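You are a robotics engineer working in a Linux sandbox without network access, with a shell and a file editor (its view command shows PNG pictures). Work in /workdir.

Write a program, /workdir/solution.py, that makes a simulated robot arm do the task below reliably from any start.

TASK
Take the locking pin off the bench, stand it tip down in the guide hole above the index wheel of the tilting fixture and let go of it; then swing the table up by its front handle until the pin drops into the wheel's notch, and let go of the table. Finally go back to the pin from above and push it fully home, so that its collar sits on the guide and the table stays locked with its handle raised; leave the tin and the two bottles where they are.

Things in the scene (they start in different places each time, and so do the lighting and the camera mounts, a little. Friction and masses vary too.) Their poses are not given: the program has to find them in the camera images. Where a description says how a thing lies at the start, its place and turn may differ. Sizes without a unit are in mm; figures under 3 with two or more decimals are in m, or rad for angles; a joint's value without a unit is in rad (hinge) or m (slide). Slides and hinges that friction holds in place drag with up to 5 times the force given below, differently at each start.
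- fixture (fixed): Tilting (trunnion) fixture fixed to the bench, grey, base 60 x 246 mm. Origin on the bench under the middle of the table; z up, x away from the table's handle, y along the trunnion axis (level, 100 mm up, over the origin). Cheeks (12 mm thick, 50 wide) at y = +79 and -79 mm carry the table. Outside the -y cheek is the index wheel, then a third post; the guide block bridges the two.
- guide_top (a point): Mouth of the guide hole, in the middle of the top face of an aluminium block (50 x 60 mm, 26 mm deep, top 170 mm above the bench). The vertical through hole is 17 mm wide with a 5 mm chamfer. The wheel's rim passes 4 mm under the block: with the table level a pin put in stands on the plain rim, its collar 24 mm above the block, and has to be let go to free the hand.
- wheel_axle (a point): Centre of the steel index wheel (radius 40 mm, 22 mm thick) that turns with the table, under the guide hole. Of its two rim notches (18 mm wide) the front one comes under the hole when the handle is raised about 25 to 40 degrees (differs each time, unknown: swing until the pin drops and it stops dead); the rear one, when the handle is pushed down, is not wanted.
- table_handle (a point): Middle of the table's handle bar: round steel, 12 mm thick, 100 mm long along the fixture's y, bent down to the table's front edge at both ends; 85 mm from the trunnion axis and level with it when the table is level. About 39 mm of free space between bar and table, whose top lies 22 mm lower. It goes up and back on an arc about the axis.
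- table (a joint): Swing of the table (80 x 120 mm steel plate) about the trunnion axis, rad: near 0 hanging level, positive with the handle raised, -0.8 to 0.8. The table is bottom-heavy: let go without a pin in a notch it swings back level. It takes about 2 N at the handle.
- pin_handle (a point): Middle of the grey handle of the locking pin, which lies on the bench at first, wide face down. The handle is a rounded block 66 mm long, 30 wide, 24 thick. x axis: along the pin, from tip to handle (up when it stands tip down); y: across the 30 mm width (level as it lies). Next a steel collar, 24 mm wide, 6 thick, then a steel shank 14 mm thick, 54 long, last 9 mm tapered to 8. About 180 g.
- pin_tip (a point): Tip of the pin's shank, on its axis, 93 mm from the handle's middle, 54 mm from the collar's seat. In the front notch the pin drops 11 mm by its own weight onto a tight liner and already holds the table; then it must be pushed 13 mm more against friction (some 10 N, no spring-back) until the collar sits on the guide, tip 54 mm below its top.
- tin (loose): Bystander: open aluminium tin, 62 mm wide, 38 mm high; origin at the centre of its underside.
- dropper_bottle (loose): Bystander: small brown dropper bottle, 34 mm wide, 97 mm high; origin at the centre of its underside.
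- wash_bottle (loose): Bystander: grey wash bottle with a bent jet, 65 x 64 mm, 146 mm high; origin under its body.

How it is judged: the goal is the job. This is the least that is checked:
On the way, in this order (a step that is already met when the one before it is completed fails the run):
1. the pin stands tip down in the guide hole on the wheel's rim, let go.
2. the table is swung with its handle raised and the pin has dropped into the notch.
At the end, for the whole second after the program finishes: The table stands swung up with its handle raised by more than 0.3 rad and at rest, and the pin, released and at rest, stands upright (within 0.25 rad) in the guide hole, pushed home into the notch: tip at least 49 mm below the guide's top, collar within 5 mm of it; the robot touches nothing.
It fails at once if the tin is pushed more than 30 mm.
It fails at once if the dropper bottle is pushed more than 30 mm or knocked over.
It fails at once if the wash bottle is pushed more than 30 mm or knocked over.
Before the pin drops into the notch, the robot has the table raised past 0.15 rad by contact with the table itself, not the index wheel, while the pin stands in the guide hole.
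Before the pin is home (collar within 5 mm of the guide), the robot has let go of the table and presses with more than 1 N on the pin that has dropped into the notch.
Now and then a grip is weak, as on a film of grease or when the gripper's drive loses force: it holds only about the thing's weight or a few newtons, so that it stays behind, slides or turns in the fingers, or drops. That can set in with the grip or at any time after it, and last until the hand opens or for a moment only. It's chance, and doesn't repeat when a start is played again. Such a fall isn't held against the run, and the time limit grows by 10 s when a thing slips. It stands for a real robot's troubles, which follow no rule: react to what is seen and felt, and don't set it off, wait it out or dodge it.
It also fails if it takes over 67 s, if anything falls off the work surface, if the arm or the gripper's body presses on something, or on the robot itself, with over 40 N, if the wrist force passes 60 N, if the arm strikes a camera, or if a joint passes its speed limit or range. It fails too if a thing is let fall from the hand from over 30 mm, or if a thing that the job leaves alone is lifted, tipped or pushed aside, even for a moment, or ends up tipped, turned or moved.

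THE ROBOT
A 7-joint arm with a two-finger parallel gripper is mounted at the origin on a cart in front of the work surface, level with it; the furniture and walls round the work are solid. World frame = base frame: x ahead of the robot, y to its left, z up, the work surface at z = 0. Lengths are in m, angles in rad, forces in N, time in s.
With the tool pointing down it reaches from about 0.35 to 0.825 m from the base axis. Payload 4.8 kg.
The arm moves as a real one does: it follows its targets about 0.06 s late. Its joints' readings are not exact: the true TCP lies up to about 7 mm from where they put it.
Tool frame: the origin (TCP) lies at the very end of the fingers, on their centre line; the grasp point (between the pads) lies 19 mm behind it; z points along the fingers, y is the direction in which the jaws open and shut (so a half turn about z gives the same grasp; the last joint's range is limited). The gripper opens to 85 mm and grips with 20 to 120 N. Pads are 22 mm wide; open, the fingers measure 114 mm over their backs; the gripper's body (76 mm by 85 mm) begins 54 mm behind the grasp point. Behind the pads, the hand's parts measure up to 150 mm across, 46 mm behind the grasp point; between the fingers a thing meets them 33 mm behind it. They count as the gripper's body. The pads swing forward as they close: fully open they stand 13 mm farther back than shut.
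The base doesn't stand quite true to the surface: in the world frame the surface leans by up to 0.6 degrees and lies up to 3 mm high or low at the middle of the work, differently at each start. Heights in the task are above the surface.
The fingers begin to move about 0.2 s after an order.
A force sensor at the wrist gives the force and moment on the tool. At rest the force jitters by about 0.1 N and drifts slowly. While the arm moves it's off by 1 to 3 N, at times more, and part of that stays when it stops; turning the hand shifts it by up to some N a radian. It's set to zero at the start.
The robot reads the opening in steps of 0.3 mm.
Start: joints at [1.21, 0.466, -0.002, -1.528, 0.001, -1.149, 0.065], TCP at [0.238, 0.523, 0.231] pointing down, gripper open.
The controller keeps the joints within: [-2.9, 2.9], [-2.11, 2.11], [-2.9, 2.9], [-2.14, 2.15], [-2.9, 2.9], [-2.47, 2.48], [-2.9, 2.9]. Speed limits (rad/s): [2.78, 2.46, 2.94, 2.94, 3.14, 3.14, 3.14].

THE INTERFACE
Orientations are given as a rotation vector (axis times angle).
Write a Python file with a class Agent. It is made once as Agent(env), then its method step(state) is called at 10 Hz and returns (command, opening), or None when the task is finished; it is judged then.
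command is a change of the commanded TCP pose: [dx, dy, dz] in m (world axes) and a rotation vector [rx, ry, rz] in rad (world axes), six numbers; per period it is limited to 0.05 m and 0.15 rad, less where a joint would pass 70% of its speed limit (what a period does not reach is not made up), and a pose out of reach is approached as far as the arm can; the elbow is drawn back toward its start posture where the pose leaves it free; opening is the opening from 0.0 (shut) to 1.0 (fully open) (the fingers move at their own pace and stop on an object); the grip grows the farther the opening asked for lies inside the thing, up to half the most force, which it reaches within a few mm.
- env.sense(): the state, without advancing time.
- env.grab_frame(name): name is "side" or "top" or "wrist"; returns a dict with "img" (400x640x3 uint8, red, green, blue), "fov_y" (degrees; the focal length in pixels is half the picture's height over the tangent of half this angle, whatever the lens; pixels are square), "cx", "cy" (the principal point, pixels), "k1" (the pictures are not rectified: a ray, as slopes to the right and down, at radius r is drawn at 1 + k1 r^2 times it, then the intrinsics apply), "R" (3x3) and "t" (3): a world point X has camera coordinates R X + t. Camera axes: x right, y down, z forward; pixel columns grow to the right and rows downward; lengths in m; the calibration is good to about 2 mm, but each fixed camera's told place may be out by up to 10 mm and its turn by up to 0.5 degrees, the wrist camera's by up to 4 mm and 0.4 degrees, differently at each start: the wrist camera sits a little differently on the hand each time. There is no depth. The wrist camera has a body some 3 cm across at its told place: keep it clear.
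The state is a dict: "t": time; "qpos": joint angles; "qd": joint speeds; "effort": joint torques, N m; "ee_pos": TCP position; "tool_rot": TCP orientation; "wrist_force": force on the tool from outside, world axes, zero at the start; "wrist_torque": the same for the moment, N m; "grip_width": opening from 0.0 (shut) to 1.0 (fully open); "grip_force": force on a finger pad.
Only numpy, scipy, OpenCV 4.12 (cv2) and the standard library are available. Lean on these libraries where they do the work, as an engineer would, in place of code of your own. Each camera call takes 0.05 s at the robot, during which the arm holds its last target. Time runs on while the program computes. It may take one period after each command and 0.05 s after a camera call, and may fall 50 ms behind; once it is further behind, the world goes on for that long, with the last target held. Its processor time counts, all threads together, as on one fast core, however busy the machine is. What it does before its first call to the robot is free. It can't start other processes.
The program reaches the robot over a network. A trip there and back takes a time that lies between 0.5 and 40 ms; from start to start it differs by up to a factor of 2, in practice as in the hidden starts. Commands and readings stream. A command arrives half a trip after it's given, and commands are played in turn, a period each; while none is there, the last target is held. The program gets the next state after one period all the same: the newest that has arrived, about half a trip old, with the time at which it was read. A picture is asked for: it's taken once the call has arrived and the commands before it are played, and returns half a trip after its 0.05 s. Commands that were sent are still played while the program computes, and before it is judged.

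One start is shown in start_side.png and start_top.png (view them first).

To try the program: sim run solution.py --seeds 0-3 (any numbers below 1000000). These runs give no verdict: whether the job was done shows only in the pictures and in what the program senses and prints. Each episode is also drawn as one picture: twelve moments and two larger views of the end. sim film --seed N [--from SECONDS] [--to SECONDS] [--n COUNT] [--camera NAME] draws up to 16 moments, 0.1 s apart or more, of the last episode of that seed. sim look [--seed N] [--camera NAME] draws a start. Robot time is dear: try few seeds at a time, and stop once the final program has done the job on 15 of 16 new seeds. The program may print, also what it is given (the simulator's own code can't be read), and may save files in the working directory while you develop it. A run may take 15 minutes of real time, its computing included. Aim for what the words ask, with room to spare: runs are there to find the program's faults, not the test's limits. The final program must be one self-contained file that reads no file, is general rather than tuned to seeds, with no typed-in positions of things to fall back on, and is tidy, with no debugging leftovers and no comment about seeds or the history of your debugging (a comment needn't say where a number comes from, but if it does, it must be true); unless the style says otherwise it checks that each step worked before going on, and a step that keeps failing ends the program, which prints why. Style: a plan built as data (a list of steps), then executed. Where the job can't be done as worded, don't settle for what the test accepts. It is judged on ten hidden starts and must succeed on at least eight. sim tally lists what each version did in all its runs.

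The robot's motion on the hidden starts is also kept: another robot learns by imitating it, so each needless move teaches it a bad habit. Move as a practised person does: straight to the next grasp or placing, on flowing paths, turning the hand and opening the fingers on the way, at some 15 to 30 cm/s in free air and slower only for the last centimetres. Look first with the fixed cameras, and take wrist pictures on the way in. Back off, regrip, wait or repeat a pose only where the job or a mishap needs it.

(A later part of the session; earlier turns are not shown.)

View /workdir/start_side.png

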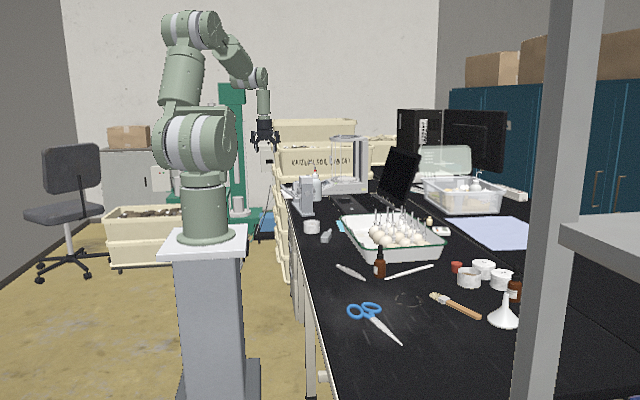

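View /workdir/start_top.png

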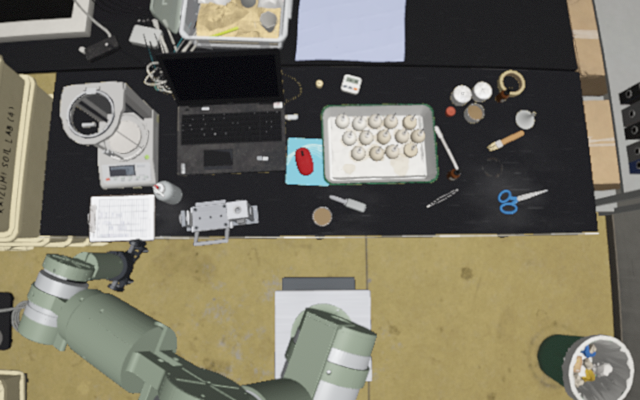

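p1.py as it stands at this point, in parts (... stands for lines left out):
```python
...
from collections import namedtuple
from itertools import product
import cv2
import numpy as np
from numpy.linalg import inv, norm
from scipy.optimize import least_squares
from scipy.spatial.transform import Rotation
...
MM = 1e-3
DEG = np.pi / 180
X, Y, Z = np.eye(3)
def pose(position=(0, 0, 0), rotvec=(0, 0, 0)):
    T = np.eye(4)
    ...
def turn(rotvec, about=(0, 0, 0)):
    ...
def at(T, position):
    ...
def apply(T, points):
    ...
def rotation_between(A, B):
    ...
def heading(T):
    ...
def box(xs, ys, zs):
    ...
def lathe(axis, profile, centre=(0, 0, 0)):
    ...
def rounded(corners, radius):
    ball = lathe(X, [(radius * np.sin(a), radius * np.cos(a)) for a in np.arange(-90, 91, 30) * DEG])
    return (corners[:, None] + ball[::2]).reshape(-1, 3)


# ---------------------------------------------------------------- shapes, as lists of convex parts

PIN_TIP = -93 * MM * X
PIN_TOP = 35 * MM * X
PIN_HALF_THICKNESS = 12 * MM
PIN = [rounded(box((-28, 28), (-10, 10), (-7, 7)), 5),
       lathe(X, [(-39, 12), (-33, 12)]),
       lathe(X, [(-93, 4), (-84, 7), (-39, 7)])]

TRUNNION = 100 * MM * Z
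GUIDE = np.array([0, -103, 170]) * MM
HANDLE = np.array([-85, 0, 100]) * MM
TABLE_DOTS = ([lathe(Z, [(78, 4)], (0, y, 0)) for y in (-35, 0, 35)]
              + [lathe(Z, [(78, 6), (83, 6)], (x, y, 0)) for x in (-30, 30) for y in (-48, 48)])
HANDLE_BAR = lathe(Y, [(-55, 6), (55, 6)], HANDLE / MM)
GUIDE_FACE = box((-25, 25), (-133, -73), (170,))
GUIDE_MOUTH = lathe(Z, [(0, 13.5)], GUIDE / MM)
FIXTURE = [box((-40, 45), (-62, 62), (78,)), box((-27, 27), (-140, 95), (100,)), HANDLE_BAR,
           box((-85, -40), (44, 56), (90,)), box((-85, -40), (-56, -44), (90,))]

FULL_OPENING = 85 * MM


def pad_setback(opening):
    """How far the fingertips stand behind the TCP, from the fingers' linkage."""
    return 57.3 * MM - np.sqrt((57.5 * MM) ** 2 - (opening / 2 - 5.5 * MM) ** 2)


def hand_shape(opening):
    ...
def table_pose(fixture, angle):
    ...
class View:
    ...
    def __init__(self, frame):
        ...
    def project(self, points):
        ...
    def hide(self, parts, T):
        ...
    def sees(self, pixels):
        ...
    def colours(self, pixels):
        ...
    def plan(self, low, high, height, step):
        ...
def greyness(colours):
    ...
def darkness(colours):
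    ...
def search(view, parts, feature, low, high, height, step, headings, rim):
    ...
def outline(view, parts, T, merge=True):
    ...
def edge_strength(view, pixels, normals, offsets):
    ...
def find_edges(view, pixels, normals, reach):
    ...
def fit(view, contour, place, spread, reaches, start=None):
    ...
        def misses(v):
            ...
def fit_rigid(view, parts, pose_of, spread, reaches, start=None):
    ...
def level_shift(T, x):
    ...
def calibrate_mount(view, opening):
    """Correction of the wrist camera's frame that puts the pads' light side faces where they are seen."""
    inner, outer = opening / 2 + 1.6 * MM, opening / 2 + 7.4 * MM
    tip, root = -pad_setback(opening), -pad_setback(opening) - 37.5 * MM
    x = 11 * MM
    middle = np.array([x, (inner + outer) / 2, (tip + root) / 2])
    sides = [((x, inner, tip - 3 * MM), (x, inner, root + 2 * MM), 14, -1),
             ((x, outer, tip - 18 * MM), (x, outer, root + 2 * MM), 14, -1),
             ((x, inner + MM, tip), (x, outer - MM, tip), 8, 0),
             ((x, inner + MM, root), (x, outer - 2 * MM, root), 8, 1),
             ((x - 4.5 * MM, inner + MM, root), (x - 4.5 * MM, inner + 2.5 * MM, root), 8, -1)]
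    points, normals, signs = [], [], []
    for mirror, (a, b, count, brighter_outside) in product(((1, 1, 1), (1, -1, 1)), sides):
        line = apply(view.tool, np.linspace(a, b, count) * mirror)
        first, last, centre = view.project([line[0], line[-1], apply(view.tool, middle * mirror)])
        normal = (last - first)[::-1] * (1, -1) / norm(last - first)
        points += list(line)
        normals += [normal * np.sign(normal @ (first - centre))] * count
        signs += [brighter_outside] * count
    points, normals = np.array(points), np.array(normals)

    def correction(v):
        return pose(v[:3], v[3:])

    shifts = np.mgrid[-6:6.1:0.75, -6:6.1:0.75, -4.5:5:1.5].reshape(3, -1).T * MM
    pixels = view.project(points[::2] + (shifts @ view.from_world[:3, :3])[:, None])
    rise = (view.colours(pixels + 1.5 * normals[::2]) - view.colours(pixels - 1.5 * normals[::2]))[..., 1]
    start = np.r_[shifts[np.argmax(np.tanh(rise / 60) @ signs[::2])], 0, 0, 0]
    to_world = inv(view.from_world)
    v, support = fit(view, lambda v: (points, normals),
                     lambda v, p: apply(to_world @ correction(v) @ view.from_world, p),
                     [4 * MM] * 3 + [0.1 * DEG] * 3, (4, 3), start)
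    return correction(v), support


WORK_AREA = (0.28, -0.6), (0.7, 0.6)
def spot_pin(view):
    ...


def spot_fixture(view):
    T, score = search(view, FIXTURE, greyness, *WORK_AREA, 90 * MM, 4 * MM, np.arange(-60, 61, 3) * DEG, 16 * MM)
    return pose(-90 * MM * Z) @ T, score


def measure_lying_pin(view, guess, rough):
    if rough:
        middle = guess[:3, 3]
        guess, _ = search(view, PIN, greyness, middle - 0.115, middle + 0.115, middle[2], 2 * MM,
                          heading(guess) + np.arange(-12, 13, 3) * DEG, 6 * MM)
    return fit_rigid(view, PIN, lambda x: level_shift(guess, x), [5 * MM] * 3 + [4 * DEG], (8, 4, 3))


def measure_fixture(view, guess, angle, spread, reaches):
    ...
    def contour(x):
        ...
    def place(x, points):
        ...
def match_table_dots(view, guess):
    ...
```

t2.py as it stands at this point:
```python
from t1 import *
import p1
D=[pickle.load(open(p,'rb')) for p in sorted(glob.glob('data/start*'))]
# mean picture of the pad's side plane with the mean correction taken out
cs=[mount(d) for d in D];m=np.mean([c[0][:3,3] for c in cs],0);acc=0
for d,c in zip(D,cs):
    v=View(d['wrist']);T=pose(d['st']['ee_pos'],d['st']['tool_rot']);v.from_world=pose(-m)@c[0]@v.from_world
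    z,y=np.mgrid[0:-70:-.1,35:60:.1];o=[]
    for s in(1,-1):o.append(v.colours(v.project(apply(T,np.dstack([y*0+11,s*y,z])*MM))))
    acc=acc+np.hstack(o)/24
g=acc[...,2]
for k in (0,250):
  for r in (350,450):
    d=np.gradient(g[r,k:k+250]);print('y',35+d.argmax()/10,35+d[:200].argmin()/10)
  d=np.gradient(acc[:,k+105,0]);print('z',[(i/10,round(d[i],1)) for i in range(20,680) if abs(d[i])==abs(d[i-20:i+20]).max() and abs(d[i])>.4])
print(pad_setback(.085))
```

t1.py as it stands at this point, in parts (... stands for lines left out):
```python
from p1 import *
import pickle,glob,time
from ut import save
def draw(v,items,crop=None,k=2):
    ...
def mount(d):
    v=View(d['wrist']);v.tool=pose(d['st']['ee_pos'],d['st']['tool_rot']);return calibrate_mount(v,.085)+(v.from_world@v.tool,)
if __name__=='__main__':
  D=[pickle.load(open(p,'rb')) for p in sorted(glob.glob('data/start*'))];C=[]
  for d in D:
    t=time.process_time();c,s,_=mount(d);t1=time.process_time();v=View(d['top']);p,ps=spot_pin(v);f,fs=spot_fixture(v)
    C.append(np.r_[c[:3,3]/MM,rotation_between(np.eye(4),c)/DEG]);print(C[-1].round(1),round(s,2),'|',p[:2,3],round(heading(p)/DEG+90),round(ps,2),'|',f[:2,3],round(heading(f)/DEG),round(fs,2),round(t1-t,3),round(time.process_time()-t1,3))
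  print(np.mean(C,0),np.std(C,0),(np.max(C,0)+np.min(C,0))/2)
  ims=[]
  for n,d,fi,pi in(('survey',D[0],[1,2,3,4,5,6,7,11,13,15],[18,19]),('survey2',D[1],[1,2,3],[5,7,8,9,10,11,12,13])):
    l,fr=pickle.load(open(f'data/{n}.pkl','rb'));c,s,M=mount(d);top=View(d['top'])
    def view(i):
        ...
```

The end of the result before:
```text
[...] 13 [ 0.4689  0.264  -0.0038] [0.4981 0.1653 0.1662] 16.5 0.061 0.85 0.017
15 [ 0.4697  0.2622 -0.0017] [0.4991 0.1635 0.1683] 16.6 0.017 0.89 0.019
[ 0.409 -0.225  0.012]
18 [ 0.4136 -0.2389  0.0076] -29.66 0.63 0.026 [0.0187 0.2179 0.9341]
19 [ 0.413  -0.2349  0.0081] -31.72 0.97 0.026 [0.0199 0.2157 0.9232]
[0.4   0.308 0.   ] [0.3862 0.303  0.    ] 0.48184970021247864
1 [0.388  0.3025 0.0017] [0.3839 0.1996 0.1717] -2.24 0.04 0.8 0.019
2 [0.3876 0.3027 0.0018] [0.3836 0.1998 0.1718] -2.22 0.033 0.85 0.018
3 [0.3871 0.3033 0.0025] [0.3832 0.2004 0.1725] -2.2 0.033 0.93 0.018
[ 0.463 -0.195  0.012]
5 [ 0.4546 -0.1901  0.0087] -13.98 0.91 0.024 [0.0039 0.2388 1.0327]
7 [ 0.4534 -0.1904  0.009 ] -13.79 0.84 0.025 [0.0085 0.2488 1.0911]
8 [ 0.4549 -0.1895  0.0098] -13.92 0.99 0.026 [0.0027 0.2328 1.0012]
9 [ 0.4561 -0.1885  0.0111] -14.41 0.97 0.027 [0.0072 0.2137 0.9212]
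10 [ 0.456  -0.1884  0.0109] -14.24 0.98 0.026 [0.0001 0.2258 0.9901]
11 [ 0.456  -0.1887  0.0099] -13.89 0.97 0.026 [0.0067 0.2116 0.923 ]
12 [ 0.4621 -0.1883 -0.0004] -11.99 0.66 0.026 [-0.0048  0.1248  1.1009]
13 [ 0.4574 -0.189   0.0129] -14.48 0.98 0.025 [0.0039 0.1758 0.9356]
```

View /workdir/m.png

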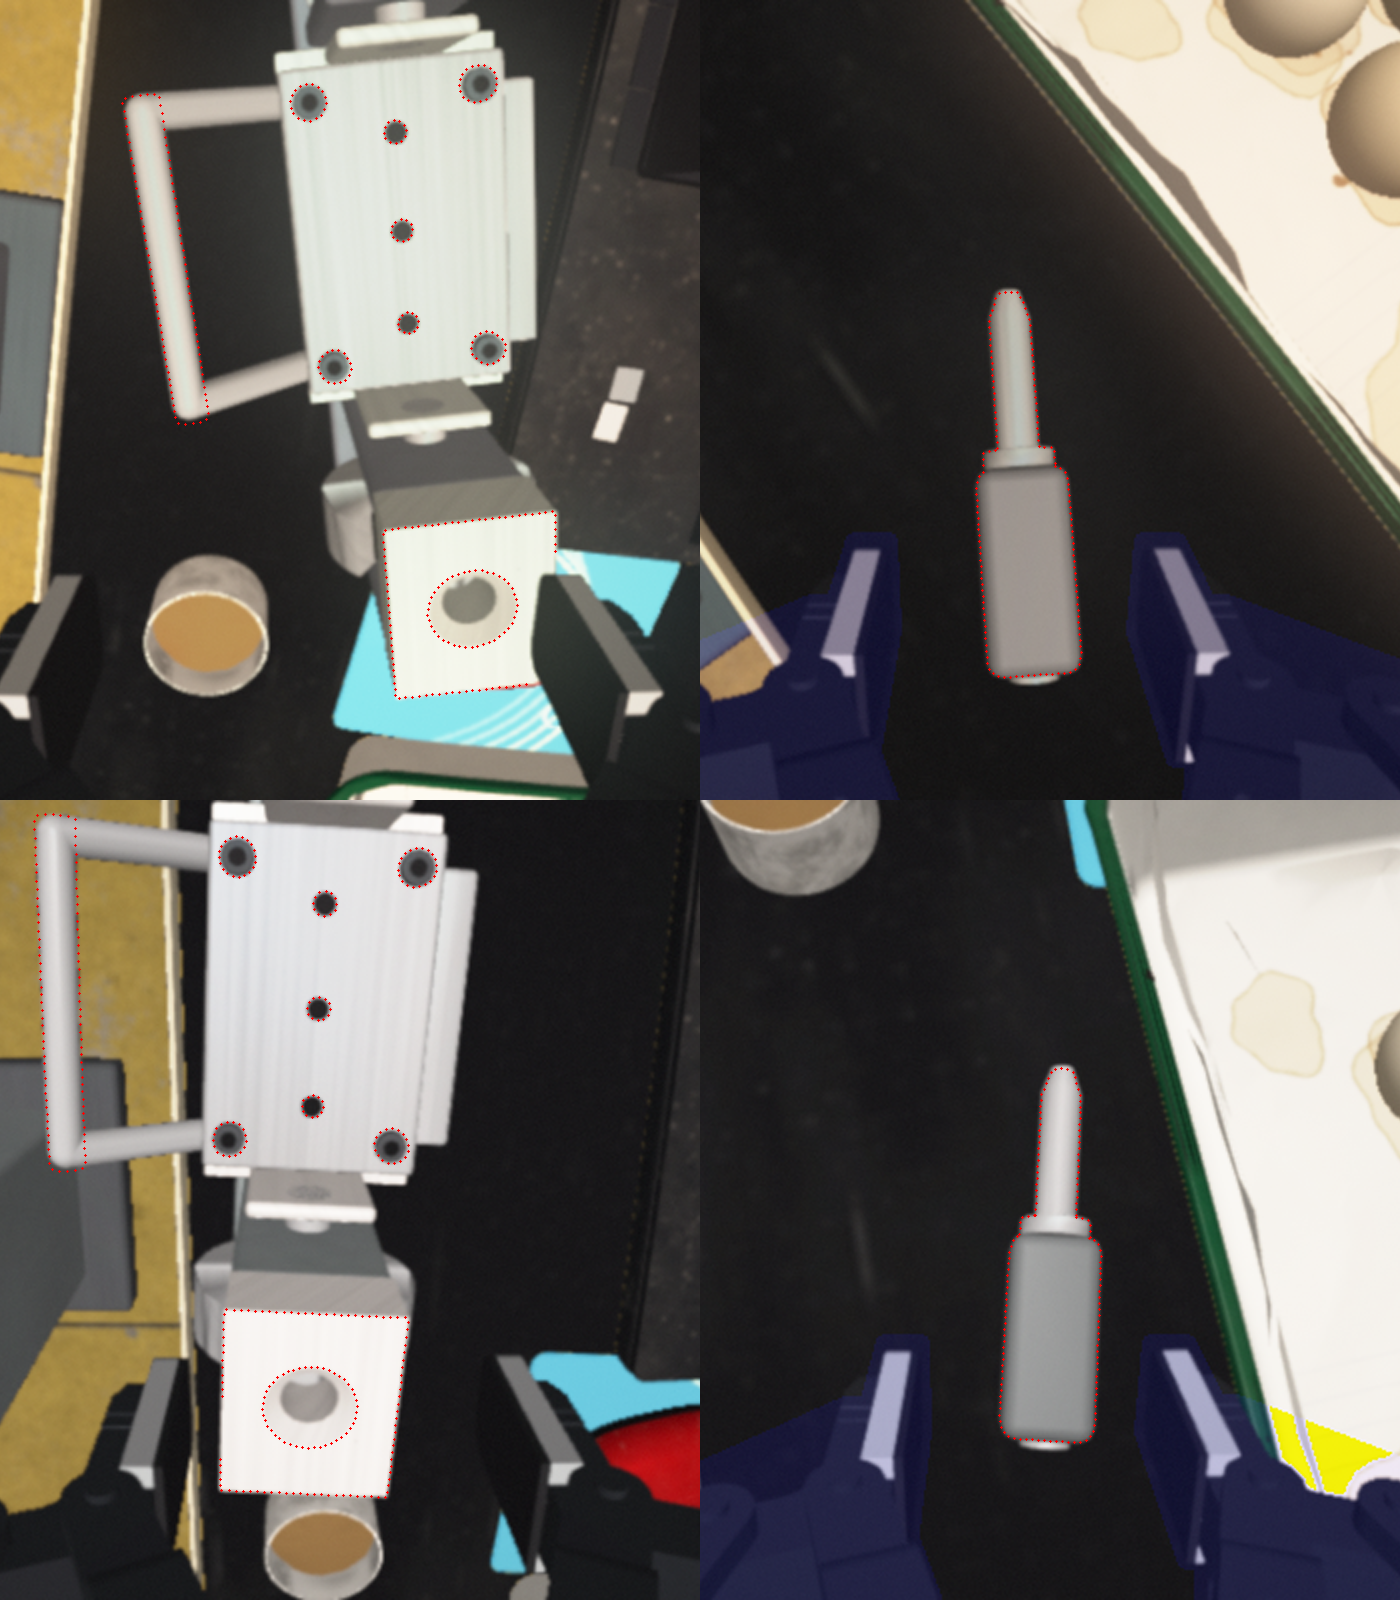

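```bash
cd /workdir; python3 - <<'E'
s=open('p1.py').read()
s=s.replace("opening / 2 + 1.6 * MM, opening / 2 + 7.4 * MM","opening / 2 + 1.15 * MM, opening / 2 + 6.2 * MM")
s=s.replace("-pad_setback(opening), -pad_setback(opening) - 37.5 * MM","-pad_setback(opening) - 5.8 * MM, -pad_setback(opening) - 39 * MM")
s=s.replace("tip - 18 * MM","tip - 14 * MM")
open('p1.py','w').write(s)
E
python3 t2.py; OMP_NUM_THREADS=1 python3 t1.py | cut -c1-110; cat > t3.py <<'E'
from t1 import *
import p1
D=[pickle.load(open(p,'rb')) for p in sorted(glob.glob('data/start*'))[:2]]
V=[]
for n,d,fi in(('survey',D[0],[1,3,4,5,6,7,11,13,15]),('survey2',D[1],[1,2,3])):
    l,fr=pickle.load(open(f'data/{n}.pkl','rb'));c,s,M=mount(d);f1=None
    for i in fi:
        v=View(fr[i][1]);v.tool=inv(v.from_world)@M;v.from_world=c@v.from_world;v.hide(hand_shape(fr[i][2]['grip_width']*.085),v.tool)
        if f1 is None:f1=match_table_dots(v,spot_fixture(View(d['top']))[0])[0]
        f,a,s=measure_fixture(v,f1,0,[.005]*3+[.05,.03],(8,4,3));V.append((v,f,a))
parts=TABLE_DOTS+[HANDLE_BAR,GUIDE_FACE,GUIDE_MOUTH];obs=[]
for v,f,a in V:
    o=[]
    for k,pt in enumerate(parts):
        T=table_pose(f,a) if k<8 else f;p,n=outline(v,[pt],T)
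        if len(p):
            e,c=find_edges(v,v.project(apply(T,p)),n,3);o.append((k,p[c],n[c],e[c]))
    obs.append(o)
names='holey holer holez sx sy sz sr barx barz barr gx gy mr'.split()
def res(x):
    r=[x[:13]*.3]
    for j,((v,f,a),o) in enumerate(zip(V,obs)):
        y=x[13+6*j:19+6*j];T=f@pose(y[:3]*MM,y[3:]*DEG);r.append(np.tile(y[3:5]*1.5,5))
        for k,p,n,e in o:
            c=parts[k].mean(0);d=p-c
            if k<3:q=np.array([0,np.sign(round(c[1],4))*x[0],x[2]])+d/.004*x[1]
            elif k<7:q=np.sign(c)*x[3:6]+d*(1,1,0)/.006*x[6]
            elif k==7:q=np.array([x[7],0,x[8]])+d*(1,0,1)/.006*x[9]
            elif k==8:q=d/(.025,.03,1)*(x[10],x[11],0)
            else:q=d/.0135*x[12]
            r.append(((v.project(apply(T,p+q*MM))-e)*n).sum(1))
    return np.concatenate(r)
r=least_squares(res,np.zeros(13+6*len(V)),loss='cauchy',f_scale=.5);print(dict(zip(names,r.x.round(2).tolist())),np.median(abs(r.fun)));print(r.x[13:].reshape(-1,6))
for s in l[:56]:print(round(s['t'],2),(s['ee_pos']*1000).round(1),s['wrist_force'].round(1))
E
python3 t3.py
```

```text
y 43.9 48.9
y 43.9 48.9
z [(7.9, np.float32(-0.6)), (19.3, np.float32(-2.0)), (52.4, np.float32(12.0)), (55.9, np.float32(-22.2))]
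y 43.4 48.5
y 43.5 48.5
z [(18.8, np.float32(-5.0)), (52.4, np.float32(11.7)), (55.1, np.float32(-20.3))]
0.013285797746636373
[-2.2  0.8  0.4 -0.  -0.  -0. ] 0.99 | [ 0.409 -0.225] -30 0.87 | [0.464 0.272] 12 0.72 0.031 0.29
[ 1.5  1.6  0.1 -0.  -0.  -0.2] 0.99 | [ 0.463 -0.195] -12 0.84 | [0.4   0.308] 0 0.67 0.018 0.287
[ 0.5 -0.6 -1.  -0.  -0.  -0.1] 0.99 | [ 0.403 -0.183] -18 0.88 | [0.452 0.296] 3 0.73 0.015 0.289
[ 1.3 -3.9  1.6  0.   0.   0.1] 0.97 | [ 0.391 -0.315] -42 0.84 | [0.484 0.296] -3 0.68 0.016 0.285
[ 0.8  1.9  1.9 -0.   0.   0.1] 0.95 | [ 0.418 -0.231] -30 0.83 | [0.46  0.256] -6 0.71 0.017 0.288
[ 0.4 -2.4  3.4  0.  -0.  -0.2] 0.98 | [ 0.397 -0.252] -6 0.88 | [0.448 0.24 ] -6 0.75 0.017 0.292
[ 1.6  0.1 -2.  -0.  -0.  -0.1] 0.99 | [ 0.436 -0.258] -18 0.79 | [0.456 0.26 ] 0 0.72 0.017 0.291
[-0.8 -0.5 -0.2 -0.  -0.  -0.1] 0.98 | [ 0.424 -0.21 ] 6 0.86 | [0.48  0.308] 0 0.68 0.018 0.293
[-1.1  0.4  0.1 -0.   0.   0.1] 0.98 | [ 0.385 -0.279] -30 0.78 | [0.464 0.336] 6 0.69 0.017 0.3
[ 1.9 -0.4 -0.4  0.   0.  -0. ] 0.98 | [ 0.445 -0.078] -30 0.88 | [0.464 0.276] 6 0.72 0.018 0.302
[-2.   0.9  3.1 -0.  -0.  -0.1] 1.0 | [ 0.397 -0.216] -18 0.84 | [0.456 0.28 ] 0 0.7 0.017 0.302
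[ 0.1 -1.3 -2.   0.  -0.   0. ] 0.99 | [ 0.427 -0.249] 0 0.83 | [0.448 0.3  ] -3 0.7 0.017 0.306
[ 1.3  1.8  2.7 -0.   0.   0. ] 0.97 | [ 0.391 -0.243] 0 0.81 | [0.404 0.324] -6 0.67 0.017 0.304
[ 2.2 -0.1 -1.   0.   0.   0. ] 0.97 | [ 0.427 -0.24 ] -18 0.82 | [0.48  0.284] 0 0.7 0.017 0.29
[ 1.3  1.1  0.5 -0.  -0.  -0. ] 0.98 | [ 0.457 -0.243] -12 0.85 | [0.468 0.284] 9 0.69 0.017 0.295
[-0.4  1.7 -0.8  0.   0.   0. ] 0.98 | [ 0.412 -0.129] -12 0.84 | [0.472 0.32 ] 0 0.68 0.017 0.302
[-3.2 -0.8 -1.8 -0.  -0.  -0. ] 0.97 | [ 0.469 -0.243] 0 0.64 | [0.404 0.28 ] -6 0.63 0.016 0.298
[-0.3 -2.3 -2.4  0.   0.   0.2] 0.95 | [ 0.403 -0.294] -12 0.82 | [0.468 0.276] 0 0.73 0.017 0.296
[ 0.9  2.2 -1.3  0.   0.   0.1] 0.98 | [ 0.472 -0.21 ] 0 0.83 | [0.46  0.304] -6 0.71 0.017 0.293
[-1.7  0.3  0.9  0.   0.   0.1] 0.97 | [ 0.418 -0.189] -24 0.85 | [0.436 0.32 ] -6 0.66 0.018 0.302
[ 0.4 -1.7 -0.7 -0.   0.   0. ] 0.97 | [ 0.433 -0.186] 0 0.81 | [0.428 0.308] -6 0.61 0.017 0.296
[ 0.6 -0.6 -0.8 -0.  -0.  -0. ] 0.99 | [ 0.421 -0.249] 0 0.83 | [0.408 0.328] 3 0.73 0.017 0.297
[ 0.9  0.3  2.2 -0.  -0.  -0.1] 0.96 | [ 0.4   -0.282] -30 0.81 | [0.392 0.352] 6 0.66 0.02 0.296
[ 0.6  0.9 -2.3 -0.   0.   0. ] 0.97 | [ 0.46  -0.201] 0 0.83 | [0.44  0.252] -6 0.73 0.019 0.3
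[ 0.1973 -0.0255  0.0018 -0.0021  0.0007 -0.0088] [1.3754 1.4933 1.6871 0.0109 0.0181 0.0993] [-0.476  -0.8539
[0.464 0.272 0.   ] [0.4665 0.2645 0.    ] 0.33322054147720337
1 [ 0.4675  0.2613 -0.0047] [0.4965 0.1624 0.1653] 16.38 -0.001 0.87 0.017
2 [ 0.4673  0.2616 -0.0043] [0.4962 0.1627 0.1657] 16.34 -0.002 0.87 0.016
3 [ 0.4669  0.2616 -0.0046] [0.4959 0.1628 0.1654] 16.35 -0.003 0.88 0.017
4 [ 0.4678  0.2626 -0.0039] [0.4973 0.1639 0.1661] 16.63 0.049 0.88 0.02
5 [ 0.4674  0.263  -0.0039] [0.497  0.1643 0.1661] 16.71 0.048 0.92 0.019
6 [ 0.4671  0.2633 -0.0034] [0.4967 0.1646 0.1666] 16.69 0.044 0.93 0.017
7 [ 0.4666  0.2634 -0.0035] [0.4964 0.1648 0.1665] 16.8 0.046 0.96 0.017
11 [ 0.4682  0.2614 -0.0033] [0.4972 0.1626 0.1667] 16.34 0.05 0.78 0.02
13 [ 0.4675  0.2632 -0.0043] [0.4968 0.1645 0.1657] 16.53 0.062 0.86 0.02
15 [ 0.4685  0.2618 -0.003 ] [0.498  0.1631 0.167 ] 16.65 0.017 0.9 0.019
[ 0.409 -0.225  0.012]
18 [ 0.413  -0.24    0.0072] -29.69 0.6 0.028 [-0.082  -0.125  -0.9039]
19 [ 0.4124 -0.2361  0.0067] -31.67 0.97 0.029 [-0.0824 -0.1234 -0.915 ]
[0.4   0.308 0.   ] [0.3875 0.3005 0.    ] 0.48615163564682007
1 [0.3883 0.3009 0.0012] [0.384  0.1979 0.1712] -2.4 0.036 0.8 0.02
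2 [0.3882 0.3011 0.0014] [0.3839 0.1982 0.1714] -2.38 0.03 0.86 0.022
3 [0.3879 0.3017 0.0021] [0.3837 0.1988 0.1721] -2.36 0.03 0.93 0.018
[ 0.463 -0.195  0.012]
5 [ 0.4548 -0.1916  0.0078] -14.15 0.91 0.027 [-0.0593 -0.2316 -1.1498]
7 [ 0.4539 -0.1914  0.009 ] -13.91 0.85 0.026 [-0.0658 -0.2238 -1.1319]
8 [ 0.4552 -0.1908  0.0087] -14.06 0.99 0.028 [-0.0612 -0.2295 -1.1692]
9 [ 0.4563 -0.1899  0.0099] -14.57 0.96 0.027 [-0.0622 -0.2278 -1.1772]
10 [ 0.4562 -0.1898  0.0097] -14.4 0.98 0.027 [-0.0613 -0.2278 -1.1637]
11 [ 0.4561 -0.1899  0.0088] -14.05 0.97 0.025 [-0.0626 -0.2212 -1.1897]
12 [ 0.4565 -0.1897  0.0099] -14.35 0.97 0.027 [-0.0646 -0.3748 -0.7638]
13 [ 0.4565 -0.1899  0.0118] -14.67 0.99 0.026 [-0.0629 -0.2202 -1.1988]
{'holey': -0.01, 'holer': -0.25, 'holez': 0.21, 'sx': -0.03, 'sy': 0.01, 'sz': -0.28, 'sr': -0.38, 'barx': 0.06, 'barz': 0.34, 'barr': -0.15, 'gx': 0.22, 'gy': 0.25, 'mr': -0.17} 0.11468199570895277
[[-0.0353  0.0821 -0.0541 -0.0888  0.0206 -0.0401]
 [ 0.0777  0.229   0.4236 -0.0186  0.0671 -0.0032]
 [-2.82   -0.1325 -0.1563  0.0405  1.24   -0.2945]
 [-2.7107 -0.058  -0.2874  0.0947  1.2563 -0.3894]
 [-2.5679 -0.0787 -0.7798  0.1379  1.223  -0.3542]
 [-2.3319  0.1124 -0.8331  0.1521  1.2202 -0.4371]
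 [-3.2258 -0.0863  0.1378 -0.111   1.4097 -0.167 ]
 [-2.8591 -0.0451  0.1239 -0.0006  1.15   -0.2   ]
 [-1.807  -0.6753 -0.5502 -0.1832  0.9525 -0.4221]
 [-1.9955 -0.4647  0.0144 -0.1914  0.825  -0.2096]
 [-1.9145 -0.15   -0.2448 -0.0184  0.7934 -0.1991]
 [-1.9361 -0.0192 -0.7838  0.0739  0.7605 -0.1574]]
0.0 [237.8 523.  230.6] [0. 0. 0.]
0.1 [237.8 523.  230.7] [-0.5  0.1 -0.1]
0.2 [240.  520.3 231. ] [-1.3  1.9  0.5]
0.3 [247.4 508.9 229.7] [-1.1  1.2  0.5]
0.4 [259.3 490.8 229.1] [-1.9  0.6  0.7]
0.5 [273.4 469.  229. ] [-1.   0.7  0.6]
0.6 [289.6 444.1 228.7] [-2.2  0.3 -0. ]
0.7 [306.9 417.3 228.1] [-2.3  0.1  0.2]
0.85 [325.4 388.6 228. ] [-2.   0.2  0.6]
0.95 [339.8 367.1 225.9] [-2.3 -0.5 -1. ]
1.05 [354.8 341.9 224. ] [-1.5 -0.1  0.3]
1.15 [367.1 322.4 223.4] [-1.  -0.4 -0. ]
1.25 [375.8 309.2 223.1] [-1.9 -0.4 -0. ]
1.35 [380.5 302.1 222.5] [-1.8 -0.1 -0.7]
1.45 [381.2 300.7 222.1] [-2.2  0.2 -0.1]
1.55 [381.  300.6 221.9] [-2.   0.2 -0.1]
1.65 [381.  300.3 221.8] [-1.9  0.3  0.1]
1.75 [381.1 299.9 221.7] [-1.8  0.3 -0.2]
1.85 [381.2 299.7 221.7] [-1.8  0.2 -0.2]
2.11 [380.4 299.5 221.1] [-1.9  0.7  0.3]
2.21 [380.2 290.4 218.3] [-3.6  1.3 -0.1]
2.31 [382.8 267.1 216.2] [-2.4  2.   1. ]
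2.41 [387.1 236.2 216.7] [-1.1  0.2 -0.5]
2.56 [392.6 203.2 219.9] [-2.4  1.2  0.8]
2.66 [396.4 181.6 220.1] [-1.6 -0.2 -0.1]
2.76 [398.4 163.4 219.6] [-1.1 -0.4 -1. ]
2.86 [399.4 158.7 219.7] [-1.8 -0.6  0.1]
2.96 [399.4 158.8 219.6] [-1.9  0.  -0.1]
3.06 [399.4 159.1 219.6] [-1.8 -0.   0.1]
3.16 [399.2 160.2 219.5] [-2.1 -0.  -0.4]
3.26 [399.1 161.  219.7] [-1.8  0.2 -0. ]
3.52 [400.4 159.9 220.6] [-1.9  0.7 -0.4]
3.62 [402.9 156.5 220.3] [-2.2  0.8 -0.5]
3.72 [404.7 145.6 217.9] [-2.5  0.5  0.1]
3.82 [407.1 126.1 214.7] [-0.8  0.6 -0. ]
3.92 [410.7 101.7 211.5] [-1.6  0.5 -1. ]
4.02 [415.2  73.7 208.9] [-2.1  1.6  1.8]
4.12 [417.3  42.5 203. ] [-1.7 -1.   0.9]
4.22 [420.3  10.3 195.5] [-2.  -1.5  1.5]
4.37 [424.3 -24.7 187.2] [-3.1  1.9 -0.1]
4.47 [427.7 -49.7 184. ] [-2.1  1.7 -0.4]
4.57 [432.  -77.5 179.8] [-1.  -0.2  0.2]
4.67 [434.6 -98.9 174.7] [-1.6 -1.9  0.3]
4.77 [ 436.3 -113.4  170.7] [-2.6 -1.8  1. ]
4.87 [ 437.3 -121.   168.8] [-1.7 -1.1  0.9]
4.97 [ 438.7 -120.9  169. ] [-1.9 -0.3  1.1]
5.07 [ 440.4 -117.7  169.4] [-1.7 -0.2  0.3]
5.17 [ 441.7 -116.5  170.4] [-2.2 -0.4  0.6]
5.27 [ 442.  -118.   171.3] [-1.8 -0.5  1.1]
5.37 [ 442.5 -119.1  172. ] [-2.   0.   1.1]
5.62 [ 442.5 -120.2  172.5] [-3.   0.3  0.7]
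5.72 [ 451.6 -122.3  176.7] [-3.4 -0.3  1.5]
5.83 [ 481.  -130.8  185.1] [-1.9 -1.1  2.1]
5.97 [ 516.1 -141.8  186.4] [-2.2 -0.3  0.8]
6.08 [ 531.6 -147.1  187.8] [-1.   0.4  1.7]
6.17 [ 541.4 -149.6  188.3] [-0.8 -0.5  1.8]
```

```bash
cd /workdir; python3 - <<'E'
s=open('t3.py').read()
s=s.replace("r.append(((v.project(apply(T,p+q*MM))","r.append(((v.project(apply(table_pose(T,x[-1-(j>8)]*.01) if k<8 else T@pose((x[-3]*MM,x[-4]*MM,0)),p+q*MM))").replace("13+6*len(V)","17+6*len(V)").replace("r.x[13:].reshape(-1,6))","r.x[13:-4].reshape(-1,6),r.x[-4:])")
s=s[:s.index("for s in l[:56]")]
open('t3.py','w').write(s)
E
python3 t3.py
```

```text
{'holey': 0.13, 'holer': -0.24, 'holez': 0.21, 'sx': 0.1, 'sy': 0.22, 'sz': -0.23, 'sr': -0.36, 'barx': -0.44, 'barz': -0.16, 'barr': -0.12, 'gx': 0.3, 'gy': 0.43, 'mr': -0.11} 0.12425488392368339
[[ 0.5748 -0.6349 -1.2631 -0.0651 -0.0633 -0.1051]
 [ 0.6243 -0.3006 -0.6676 -0.0254  0.0267 -0.0321]
 [-1.0416 -0.4811 -1.3103  0.0734  0.3395 -0.2942]
 [-0.8947 -0.2835 -1.5737  0.0323  0.3598 -0.383 ]
 [-0.7158 -0.1792 -2.1864  0.0792  0.327  -0.3254]
 [-0.4744  0.2042 -2.4199  0.0604  0.3587 -0.4027]
 [-1.3994 -0.7052 -0.6211 -0.1732  0.4433 -0.1562]
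 [-1.1214 -0.37   -1.0823 -0.0187  0.2284 -0.1905]
 [ 0.0072 -0.7954 -1.9564 -0.168   0.2279 -0.4428]
 [-1.0014 -0.826  -1.1258 -0.2097  0.1565 -0.1879]
 [-1.0493 -0.3007 -1.4519 -0.0847  0.1676 -0.2033]
 [-1.1497  0.0341 -2.045  -0.0838  0.0889 -0.0949]] [-0.7761  1.053   0.036   1.91  ]
```

```bash
cd /workdir; python3 - <<'E'
s=open('p1.py').read()
s=s.replace("[(78, 4)]","[(78, 3.8)]").replace("[(78, 6), (83, 6)]","[(78, 5.7), (83, 5.7)]").replace("box((-25, 25), (-133, -73), (170,))","box((-25.2, 25.2), (-133.2, -72.8), (170,))")
s+='''

def best_outline(view, parts, pose_of, candidates):
    """The candidate whose outline lies best on the picture's edges."""
    def score(x):
        points, normals = outline(view, parts, pose_of(x))
        if len(points) < 12:
            return 0
        strength = edge_strength(view, view.project(apply(pose_of(x), points)), normals, np.arange(-2.0, 3))
        return np.tanh(strength.max(axis=1) / 15).mean()

    return max(candidates, key=score)


def measure_held_pin(view, held):
    """Pose of the pin in the tool frame, allowing for its having slid or turned between the pads."""
    def pose_of(x):
        return view.tool @ pose(x[:3]) @ turn(x[3] * Y, -7 * MM * Z) @ held

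    pin, support = fit_rigid(view, PIN, pose_of, [2 * MM, MM, 2 * MM, 2 * DEG], (8, 4, 3))
    if support < 0.8:
        candidates = [np.array([0, 0, 0, a * DEG]) for a in range(-96, 25, 6)]
        other = fit_rigid(view, PIN, pose_of, [8 * MM, MM, 8 * MM, 1], (14, 8, 4, 3),
                          best_outline(view, PIN, pose_of, candidates))
        if other[1] > support + 0.1:
            pin, support = other
    return inv(view.tool) @ pin, support


def upright_pin(fixture, depth):
    """The pin standing with its tip this far below the guide's top."""
    return (fixture @ pose(GUIDE - depth * Z, 10 * DEG * Z) @ turn(-90 * DEG * Z) @ turn(-90 * DEG * Y)
            @ pose(-PIN_TIP))


def measure_standing_pin(view, fixture, depth):
    """Pose of the pin, which leans as far as the guide hole lets it."""
    def pose_of(x):
        lean = turn((x[0], x[1], 0), apply(fixture, GUIDE - 15 * MM * Z))
        return pose(x[3] * Z) @ lean @ upright_pin(fixture, depth) @ turn(x[2] * X)

    leans = np.arange(-0.15, 0.16, 0.0375)
    candidates = [np.array([a, b, 0, 0]) for a, b in product(leans, leans) if np.hypot(a, b) < 0.17]
    return fit_rigid(view, PIN, pose_of, [0.15, 0.15, 0.3, 4 * MM], (8, 5, 3),
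                     best_outline(view, PIN, pose_of, candidates))


def tray_edge(view, near):
    """World x of the tray's green rim beside a point on the bench (infinite if there is none)."""
    points, colours = view.plan(near - (0.03, 0.08, 0), near + (0.12, 0.08, 0), near[2] + TRAY_HEIGHT, MM)
    red, green, blue = np.moveaxis(colours, -1, 0)
    rim = points[(green > red + 20) & (green > blue + 10) & (green < 170)]
    return np.percentile(rim[:, 0], 3) if len(rim) > 60 else np.inf
'''
s=s.replace("FULL_OPENING = 85 * MM","TRAY_HEIGHT = 59 * MM\nFULL_OPENING = 85 * MM")
open('p1.py','w').write(s)
E
cat > p2.py <<'E'


# ---------------------------------------------------------------- motion

PERIOD = 0.1
BLEND = 4  # periods by which a stroke overlaps the one before it


class Arm:
    """Sums smooth, overlapping strokes into one command a period. Its waits are generators of commands."""

    def __init__(self, state):
        self.state = state
        self.base = self.goal = self.target = self.previous = self.tool
        self.strokes = []
        self.opening = FULL_OPENING
        self.touching = False

    @property
    def tool(self):
        return pose(self.state["ee_pos"], self.state["tool_rot"])

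    @property
    def force(self):
        return np.array(self.state["wrist_force"])

    @property
    def width(self):
        return self.state["grip_width"] * FULL_OPENING

    def glide(self, goal, speed=0.25, spin=0.9, ramp=6):
        """Add a stroke from the last goal to a new one."""
        shift, rotation = goal[:3, 3] - self.goal[:3, 3], rotation_between(self.goal, goal)
        periods = max(1, round(max(norm(shift) / speed, norm(rotation) / spin) / PERIOD))
        pace = np.convolve(np.ones(periods), np.hanning(ramp + 2)[1:-1])
        self.strokes.append((shift, rotation, [0, *np.cumsum(pace) / pace.sum()]))
        self.goal = goal

    def set_target(self, target):
        """Drop all strokes and go to the target in the next period."""
        self.base = self.goal = target
        self.strokes = []

    def command(self):
        target = self.base
        for shift, rotation, progress in self.strokes:
            if len(progress) > 1:
                progress.pop(0)
            target = at(turn(progress[0] * rotation) @ target, target[:3, 3] + progress[0] * shift)
        change = difference(self.target, target)
        if not self.touching:
            change += 0.25 * self.tracking_error()
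        self.previous, self.target = self.target, target
        return change, self.opening / FULL_OPENING

    def tracking_error(self):
        """What the arm is off its target by, beyond what its lag accounts for."""
        last = difference(self.previous, self.target)
        error = difference(self.tool, self.target) - 0.75 * last
        return np.sign(error) * np.maximum(np.abs(error) - 0.5 * np.abs(last), 0)

    def finish(self, early=0):
        while any(len(progress) > 1 + early for _, _, progress in self.strokes):
            yield self.command()

    def move(self, goal, early=0, **pace):
        self.glide(goal, **pace)
        yield from self.finish(early)

    def hold(self, periods):
        for _ in range(periods):
            yield self.command()

    def set_fingers(self, opening):
        """Order an opening and wait until the fingers are there or have stopped on something."""
        self.opening = opening
        yield from self.hold(3)
        for _ in range(10):
            before = self.width
            if abs(before - opening) < MM:
                return
            yield self.command()
            if abs(self.width - before) < 0.5 * MM:
                return


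def difference(A, B):
    return np.r_[B[:3, 3] - A[:3, 3], rotation_between(A, B)]


def give_way(force):
    """The small step that relieves a contact force."""
    size = norm(force)
    return force / max(size, 1e-6) * np.clip((size - 2) * 0.05 * MM, 0, 0.8 * MM)


def raised(T, height):
    return pose(height * Z) @ T


# ---------------------------------------------------------------- grasping the pin

Grasp = namedtuple("Grasp", "tilt lean opening")

# The hand tilts back over the pin's handle, so that it still points downward once the pin is upright.
# Beside the tray it also leans away from it. In order of preference:
GRASPS = [Grasp(30 * DEG, 0, 50 * MM), Grasp(30 * DEG, 5 * DEG, 43 * MM), Grasp(25 * DEG, 10 * DEG, 42 * MM)]
# Ways to get the fingers round a pin that must be drawn away from the tray before it can be gripped.
ENTRIES = [Grasp(tilt * DEG, lean * DEG, 41 * MM) for tilt, lean in ((20, 15), (10, 17), (0, 19))]


def grasp_pose(pin, grasp):
    """Tool pose with the pads on the handle next to the collar, just clear of the bench."""
    hand = turn(grasp.lean * X) @ turn((np.pi + grasp.tilt) * Y)
    lowest = min(apply(hand, np.vstack(hand_shape(width)))[:, 2].min() for width in (PIN_WIDTH, grasp.opening))
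    return pin @ at(hand, np.array([-21 * MM, 0, 3.5 * MM - PIN_HALF_THICKNESS - lowest]))


def tray_clearance(pin, grasp, edge):
    shares = np.linspace(0, 0.5, 5)[:, None, None, None]
    hand = np.vstack([(shares * part + (1 - shares) * part[:, None]).reshape(-1, 3)
                      for part in hand_shape(grasp.opening)])
    x, _, z = apply(grasp_pose(pin, grasp), hand).T
    return np.maximum(edge - x, z - (pin[2, 3] - PIN_HALF_THICKNESS + TRAY_HEIGHT)).min()


def plan_grasp(pin, edge):
    """How to come down round the pin, where the pin is to lie when gripped, and how to grip it there."""
    for swing, grasp in product(np.arange(0, 41, 4) * DEG, GRASPS):
        drawn = turn(-swing * Z, apply(pin, PIN_TIP)) @ pin
        if tray_clearance(drawn, grasp, edge) > (6 if swing else 3) * MM:
            break
    if not swing:
        return grasp, pin, grasp
    entry = next((e for e in ENTRIES if tray_clearance(pin, e, edge) > 3 * MM), ENTRIES[-1])
    return entry, drawn, grasp


# ---------------------------------------------------------------- the job

class Mishap(Exception):
    """A step did not work; `resume` names the step to go on from, if not the same one."""

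    def __init__(self, reason, resume=None):
        super().__init__(reason)
        self.resume = resume


class Job:
    """What is known about the scene, and the actions the plan is made of."""

    def __init__(self, env, arm):
        self.env, self.arm = env, arm
        self.tool_in_camera = self.mount_correction = None
        self.fixture = self.pin = self.held = None
        self.table_angle = 0.0

    def wrist_view(self):
        view = View(self.env.grab_frame("wrist"))
        view.tool = inv(view.from_world) @ self.tool_in_camera
        view.from_world = self.mount_correction @ view.from_world
        view.hide(hand_shape(self.arm.width), view.tool)
        return view

    def update_fixture(self, view, angle_spread=0.02):
        fixture, angle, support = measure_fixture(view, self.fixture, self.table_angle,
                                                  [2 * MM] * 3 + [0.5 * DEG, angle_spread], (8, 4, 3))
        if support > 0.5:
            self.fixture, self.table_angle = fixture, angle
        return support > 0.5

    def survey(self):
        top, wrist = View(self.env.grab_frame("top")), View(self.env.grab_frame("wrist"))
        wrist.tool = self.arm.tool
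        self.tool_in_camera = wrist.from_world @ wrist.tool
        correction, support = calibrate_mount(wrist, self.arm.width)
        self.mount_correction = correction if support > 0.6 else np.eye(4)
        self.pin, pin_score = spot_pin(top)
        self.fixture, fixture_score = spot_fixture(top)
        if min(pin_score, fixture_score) < 0.4:
            yield from self.arm.hold(1)
            raise Mishap("the pin or the fixture is not in the top picture")

    def pass_over_fixture(self):
        arm = self.arm
        yield from arm.move(self.fixture @ at(HAND_DOWN, np.array([-0.035, -0.07, 0.23])), BLEND)
        view = self.wrist_view()
        guess, _ = match_table_dots(view, self.fixture)
        fixture, angle, support = measure_fixture(view, guess, 0, [5 * MM] * 3 + [3 * DEG, 0.02], (8, 4, 3))
        if support < 0.55:
            raise Mishap("the fixture's outline does not fit the wrist picture")
        self.fixture, self.table_angle = fixture, angle

    def look_at_lying_pin(self, rough):
        view = self.wrist_view()
        pin, support = measure_lying_pin(view, self.pin, rough)
        if support < 0.6:
            raise Mishap("the pin does not lie where it was expected")
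        self.pin = pin
        return tray_edge(view, apply(pin, -PIN_HALF_THICKNESS * Z))

    def pick_pin(self):
        arm = self.arm
        arm.opening = GRASPS[0].opening
        lookout = self.pin @ at(turn(200 * DEG * Y), np.array([-0.01, 0, 0.1]))
        yield from arm.move(lookout, 3)
        edge = self.look_at_lying_pin(rough=True)
        entry, _, _ = plan_grasp(self.pin, edge)
        arm.opening = entry.opening
        yield from arm.move(raised(grasp_pose(self.pin, entry), 35 * MM), 2, speed=0.18, spin=0.6)
        edge = min(edge, self.look_at_lying_pin(rough=False))
        entry, self.pin, grasp, lying = *plan_grasp(self.pin, edge), self.pin
        arm.opening = entry.opening
        arm.glide(at(grasp_pose(lying, entry), np.r_[grasp_pose(lying, entry)[:2, 3], arm.goal[2, 3]]), ramp=3)
        yield from arm.move(grasp_pose(lying, entry), speed=0.06)
        if entry is not grasp:
            drawn = grasp_pose(self.pin, grasp)
            arm.glide(grasp_pose(self.pin, entry), speed=0.05, spin=0.5)
            yield from arm.hold(3)
            yield from arm.move(drawn, spin=0.4)
        arm.touching = True
        yield from arm.set_fingers(PIN_WIDTH - 10 * MM)
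        arm.touching = False
        self.held = inv(arm.tool) @ self.pin
        yield from arm.move(raised(arm.goal, 0.07), 3, speed=0.18)
        self.check_held_pin(self.wrist_view())

    def check_held_pin(self, view):
        held, support = measure_held_pin(view, self.held)
        if self.arm.width < 22 * MM or support < 0.45:
            raise Mishap("the pin is not in the hand")
        self.held = held

    def hand_for_pin(self, depth):
        return upright_pin(self.fixture, depth) @ inv(self.held)

    def carry_pin(self):
        arm = self.arm
        hover = self.hand_for_pin(-20 * MM)
        back = (arm.goal[:3, 3] - hover[:3, 3]) * (1, 1, 0)
        yield from arm.move(pose(0.07 * back / norm(back) + 8 * MM * Z) @ hover, BLEND + 1)
        yield from arm.move(hover, 1, speed=0.18)
        view = self.wrist_view()
        self.check_held_pin(view)
        view.hide(PIN, view.tool @ self.held)
        self.update_fixture(view)

    def stand_pin(self):
        arm = self.arm
        yield from arm.move(self.hand_for_pin(-3 * MM), speed=0.08, ramp=5)
        rest, depth, offset, blocked = arm.force, -3 * MM, np.zeros(3), 0
        while depth < RIM_DEPTH - 3 * MM and blocked < 6:
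            force = arm.force - rest
            arm.touching = norm(force) > 2.5
            offset += give_way(force * (1, 1, 0))
            if force[2] > 6:
                blocked += 1
                depth -= 0.3 * MM
            else:
                depth += (2.5 if depth < RIM_DEPTH - 9 * MM and not arm.touching else 1) * MM
            arm.set_target(pose(offset) @ self.hand_for_pin(depth))
            yield arm.command()
        if depth < 15 * MM:
            raise Mishap("the pin does not go into the hole")
        yield from arm.set_fingers(62 * MM)
        arm.touching = False
        yield from arm.move(arm.goal @ pose(-60 * MM * Z), 3, speed=0.2)
        self.pin, support = measure_standing_pin(self.wrist_view(), self.fixture, RIM_DEPTH)

    def hand_on_handle(self, angle):
        return table_pose(self.fixture, angle) @ pose(HANDLE, -10 * DEG * X) @ HAND_DOWN @ pose(14 * MM * Z)

    def grip_handle(self):
        arm = self.arm
        arm.opening = 36 * MM
        yield from arm.move(raised(self.hand_on_handle(self.table_angle), 50 * MM), 2)
        self.update_fixture(self.wrist_view())
        yield from arm.move(self.hand_on_handle(self.table_angle), 1, speed=0.1)
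        yield from arm.set_fingers(BAR_THICKNESS - 5 * MM)

    def swing_table(self):
        arm = self.arm
        arm.touching = True
        angle, offset, rest = self.table_angle, np.zeros(3), arm.force
        loads = []
        while angle < 0.8:
            tool = arm.tool
            force = arm.force - rest
            along = table_pose(self.fixture, angle)[:3, 2]
            load = -force @ along
            offset += give_way(force + load * along)
            if angle > 0.33 and load > np.median(loads[-8:]) + 5 or load > 25:
                break
            loads.append(load)
            angle += np.clip(min(0.02 * len(loads), (0.42 - angle) / 2.5), 0.012, 0.07)
            arm.set_target(pose(offset) @ self.hand_on_handle(angle))
            yield arm.command()
        self.table_angle = angle - 0.05
        yield from arm.move(pose(offset) @ self.hand_on_handle(self.table_angle), ramp=2)
        yield from arm.set_fingers(40 * MM)
        arm.touching = False
        yield from arm.move(arm.goal @ pose(-50 * MM * Z), 3, speed=0.2)
        self.update_fixture(self.wrist_view(), 0.1)

    def push_pin(self):
        arm = self.arm
        arm.opening = 0
        hand = self.fixture @ HAND_DOWN
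        above = apply(upright_pin(self.fixture, NOTCH_DEPTH), PIN_TOP) + 35 * MM * Z
        yield from arm.move(at(hand, above + (arm.goal[:3, 3] - above) * (0.5, 0.5, 0)), BLEND + 1)
        yield from arm.move(at(hand, above), 1, speed=0.18)
        view = self.wrist_view()
        self.pin, support = measure_standing_pin(view, self.fixture, NOTCH_DEPTH)
        view.hide(PIN, self.pin)
        self.update_fixture(view)
        home = apply(upright_pin(self.fixture, HOME_DEPTH), PIN_TOP)[2]
        top = np.r_[apply(self.pin, PIN_TOP)[:2], home + HOME_DEPTH - NOTCH_DEPTH]
        yield from arm.move(at(hand, top + 4 * MM * Z), speed=0.1)
        rest = arm.force
        loads = []
        while arm.goal[2, 3] > home - 5 * MM:
            force = arm.force - rest
            arm.touching |= force[2] > 2
            if force[2] > 30:
                break
            arm.set_target(pose(give_way(force * (1, 1, 0)) - 0.4 * MM * Z) @ arm.goal)
            yield arm.command()
        arm.set_target(raised(arm.goal, MM))
        yield from arm.move(raised(arm.goal, 0.05), speed=0.2)
        measure_standing_pin(self.wrist_view(), self.fixture, HOME_DEPTH)


Step = namedtuple("Step", "name action")

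PLAN = [
    Step("survey the bench", Job.survey),
    Step("pass over the fixture", Job.pass_over_fixture),
    Step("pick up the pin", Job.pick_pin),
    Step("carry the pin to the guide", Job.carry_pin),
    Step("stand the pin in the guide", Job.stand_pin),
    Step("grip the table's handle", Job.grip_handle),
    Step("swing the table up", Job.swing_table),
    Step("push the pin home", Job.push_pin),
]
MAX_FAILURES = 1


def execute(plan, job):
    names = [step.name for step in plan]
    failures = dict.fromkeys(names, 0)
    index = 0
    while index < len(plan):
        step = plan[index]
        try:
            yield from step.action(job)
            index += 1
        except Mishap as mishap:
            print(f"{job.arm.state['t']:.1f} s, {step.name}: {mishap}")
            failures[step.name] += 1
            if failures[step.name] == MAX_FAILURES:
                print(f"giving up: cannot {step.name}")
                return
            index = names.index(mishap.resume or step.name)
    print("done: the table is locked and the pin is home")


class Agent:
    def __init__(self, env):
        self.env = env
        self.arm = self.commands = None

    def step(self, state):
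        if self.arm is None:
            self.arm = Arm(state)
            self.commands = execute(PLAN, Job(self.env, self.arm))
        self.arm.state = state
        return next(self.commands, None)
E
python3 - <<'E'
s=open('/workdir/p1.py').read()
s=s.replace("PIN_HALF_THICKNESS = 12 * MM\n","PIN_WIDTH = 30 * MM\nPIN_HALF_THICKNESS = 12 * MM\n")
s=s.replace("TRUNNION = 100","# The pin's tip below the guide's top: on the wheel's rim, dropped into the notch, pushed home.\nRIM_DEPTH, NOTCH_DEPTH, HOME_DEPTH = 30 * MM, 41 * MM, 54 * MM\nBAR_THICKNESS = 12 * MM\nTRUNNION = 100")
s=s.replace("FULL_OPENING = 85 * MM\n","FULL_OPENING = 85 * MM\nHAND_DOWN = turn(np.pi * (X + Y) / 2 ** 0.5)  # jaws along x, camera on the +y side\n")
open('/workdir/p1.py','w').write(s)
E
cat > devtail.py <<'E'

# ---- development logging
import pickle,time
np.set_printoptions(precision=1,suppress=True,linewidth=200)
_L={'st':[],'fr':[],'fits':[]};_T=[0]
def _wrap(n):
    f=globals()[n]
    def g(*a,**k):
        r=f(*a,**k)
        if n=='plan_grasp':print(' ',n,'d=%.0f'%((a[1]-apply(a[0],-.021*X)[0])/MM),np.array(r[0])/(DEG,DEG,MM),np.array(r[2])/(DEG,DEG,MM),'swing %.0f'%((heading(a[0])-heading(r[1]))/DEG),'clr %.1f'%(tray_clearance(a[0],r[0],a[1])/MM))
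        else:
            print('  %.1f'%_T[0],n[8:],r[0][:3,3]/MM,r[0][:3,0]*100,[round(float(v),3) for v in r[1:]])
            _L['fits'].append((n,_T[0],len(_L['fr'])-1,a[0].from_world,a[0].tool,a[0].hidden.copy(),a[1:],r))
        return r
    globals()[n]=g
for _n in('measure_fixture','measure_lying_pin','measure_held_pin','measure_standing_pin','plan_grasp'):_wrap(_n)
class _Env:
    def __init__(s,e):s.e=e
    def grab_frame(s,n):
        f=s.e.grab_frame(n);_L['fr'].append(f);return f
_A=Agent
class Agent(_A):
    def __init__(s,e):super().__init__(_Env(e));s.id=time.time_ns()//1000%10**8;print('log',s.id);s.f=open('data/run_%d.pkl'%s.id,'wb')
    def step(s,st):
        _T[0]=st['t'];r=super().step(st)
        if r is not None and '_fault' in globals():r=_fault(s,st,r)
        fr=s.commands.gi_frame
        _L['st'].append((st,s.arm.target,fr.f_locals['step'].name if fr else 'end'))
        n=getattr(s,'n',{k:0 for k in _L});pickle.dump({k:_L[k][n[k]:] for k in _L},s.f);s.f.flush();s.n={k:len(_L[k]) for k in _L}
        return r
E
cat > go.sh <<'E'
cd /workdir; cat p1.py p2.py > solution.py; cat solution.py devtail.py $2 > dev.py; sim run dev.py --seeds $1 > out.txt
awk '/^seed [0-9]+:/{s=$2;sub(":","",s)} $1=="log"{system("mv data/run_"$2".pkl data/s"s".pkl")}' out.txt; cat out.txt; cat out.txt >> all.txt
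E
cat > show.py <<'E'
import sys;from t1 import *
def load(s):
    L={'st':[],'fr':[],'fits':[]};f=open(f'data/s{s}.pkl','rb')
    while 1:
        try:d=pickle.load(f)
        except Exception:return L
        for k in L:L[k]+=d[k]
def vw(L,e):
    v=View(L['fr'][e[2]]);v.from_world,v.tool,v.hidden=e[3:6];return v
def pic(L,e):
    v=vw(L,e);r=e[-1];n=e[0]
    it=[(TABLE_DOTS+[HANDLE_BAR],table_pose(*r[:2]),0),([GUIDE_FACE,GUIDE_MOUTH],r[0],0)] if 'fix' in n else [(PIN,v.tool@r[0] if 'held' in n else r[0],1)]
    im=cv2.resize(draw(v,it)[:,280:1080],(480,480),interpolation=cv2.INTER_AREA);cv2.putText(im,'%s %.1f %.2f'%(n[8:],e[1],r[-1]),(5,470),0,.6,(0,255,0),2);return im
def sheet(I,n=4):
    I+=[I[0]*0]*(-len(I)%n);save('m.png',np.vstack([np.hstack(I[i:i+n]) for i in range(0,len(I),n)]))
if __name__=='__main__':
  L=load(sys.argv[1]);np.set_printoptions(precision=1,suppress=True,linewidth=200)
  if len(sys.argv)>2:
    for st,T,n in L['st']:
        if any(k in n for k in sys.argv[2:]):print('%.2f'%st['t'],n[:5],T[:3,3]/MM,(st['ee_pos']-T[:3,3])/MM,'F',st['wrist_force'],'w %.1f g %.0f'%(st['grip_width']*85,st['grip_force']))
  else:sheet([pic(L,e) for e in L['fits']])
E
bash go.sh 1; python3 show.py 1; python3 show.py 1 pick stand grip swing push
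```

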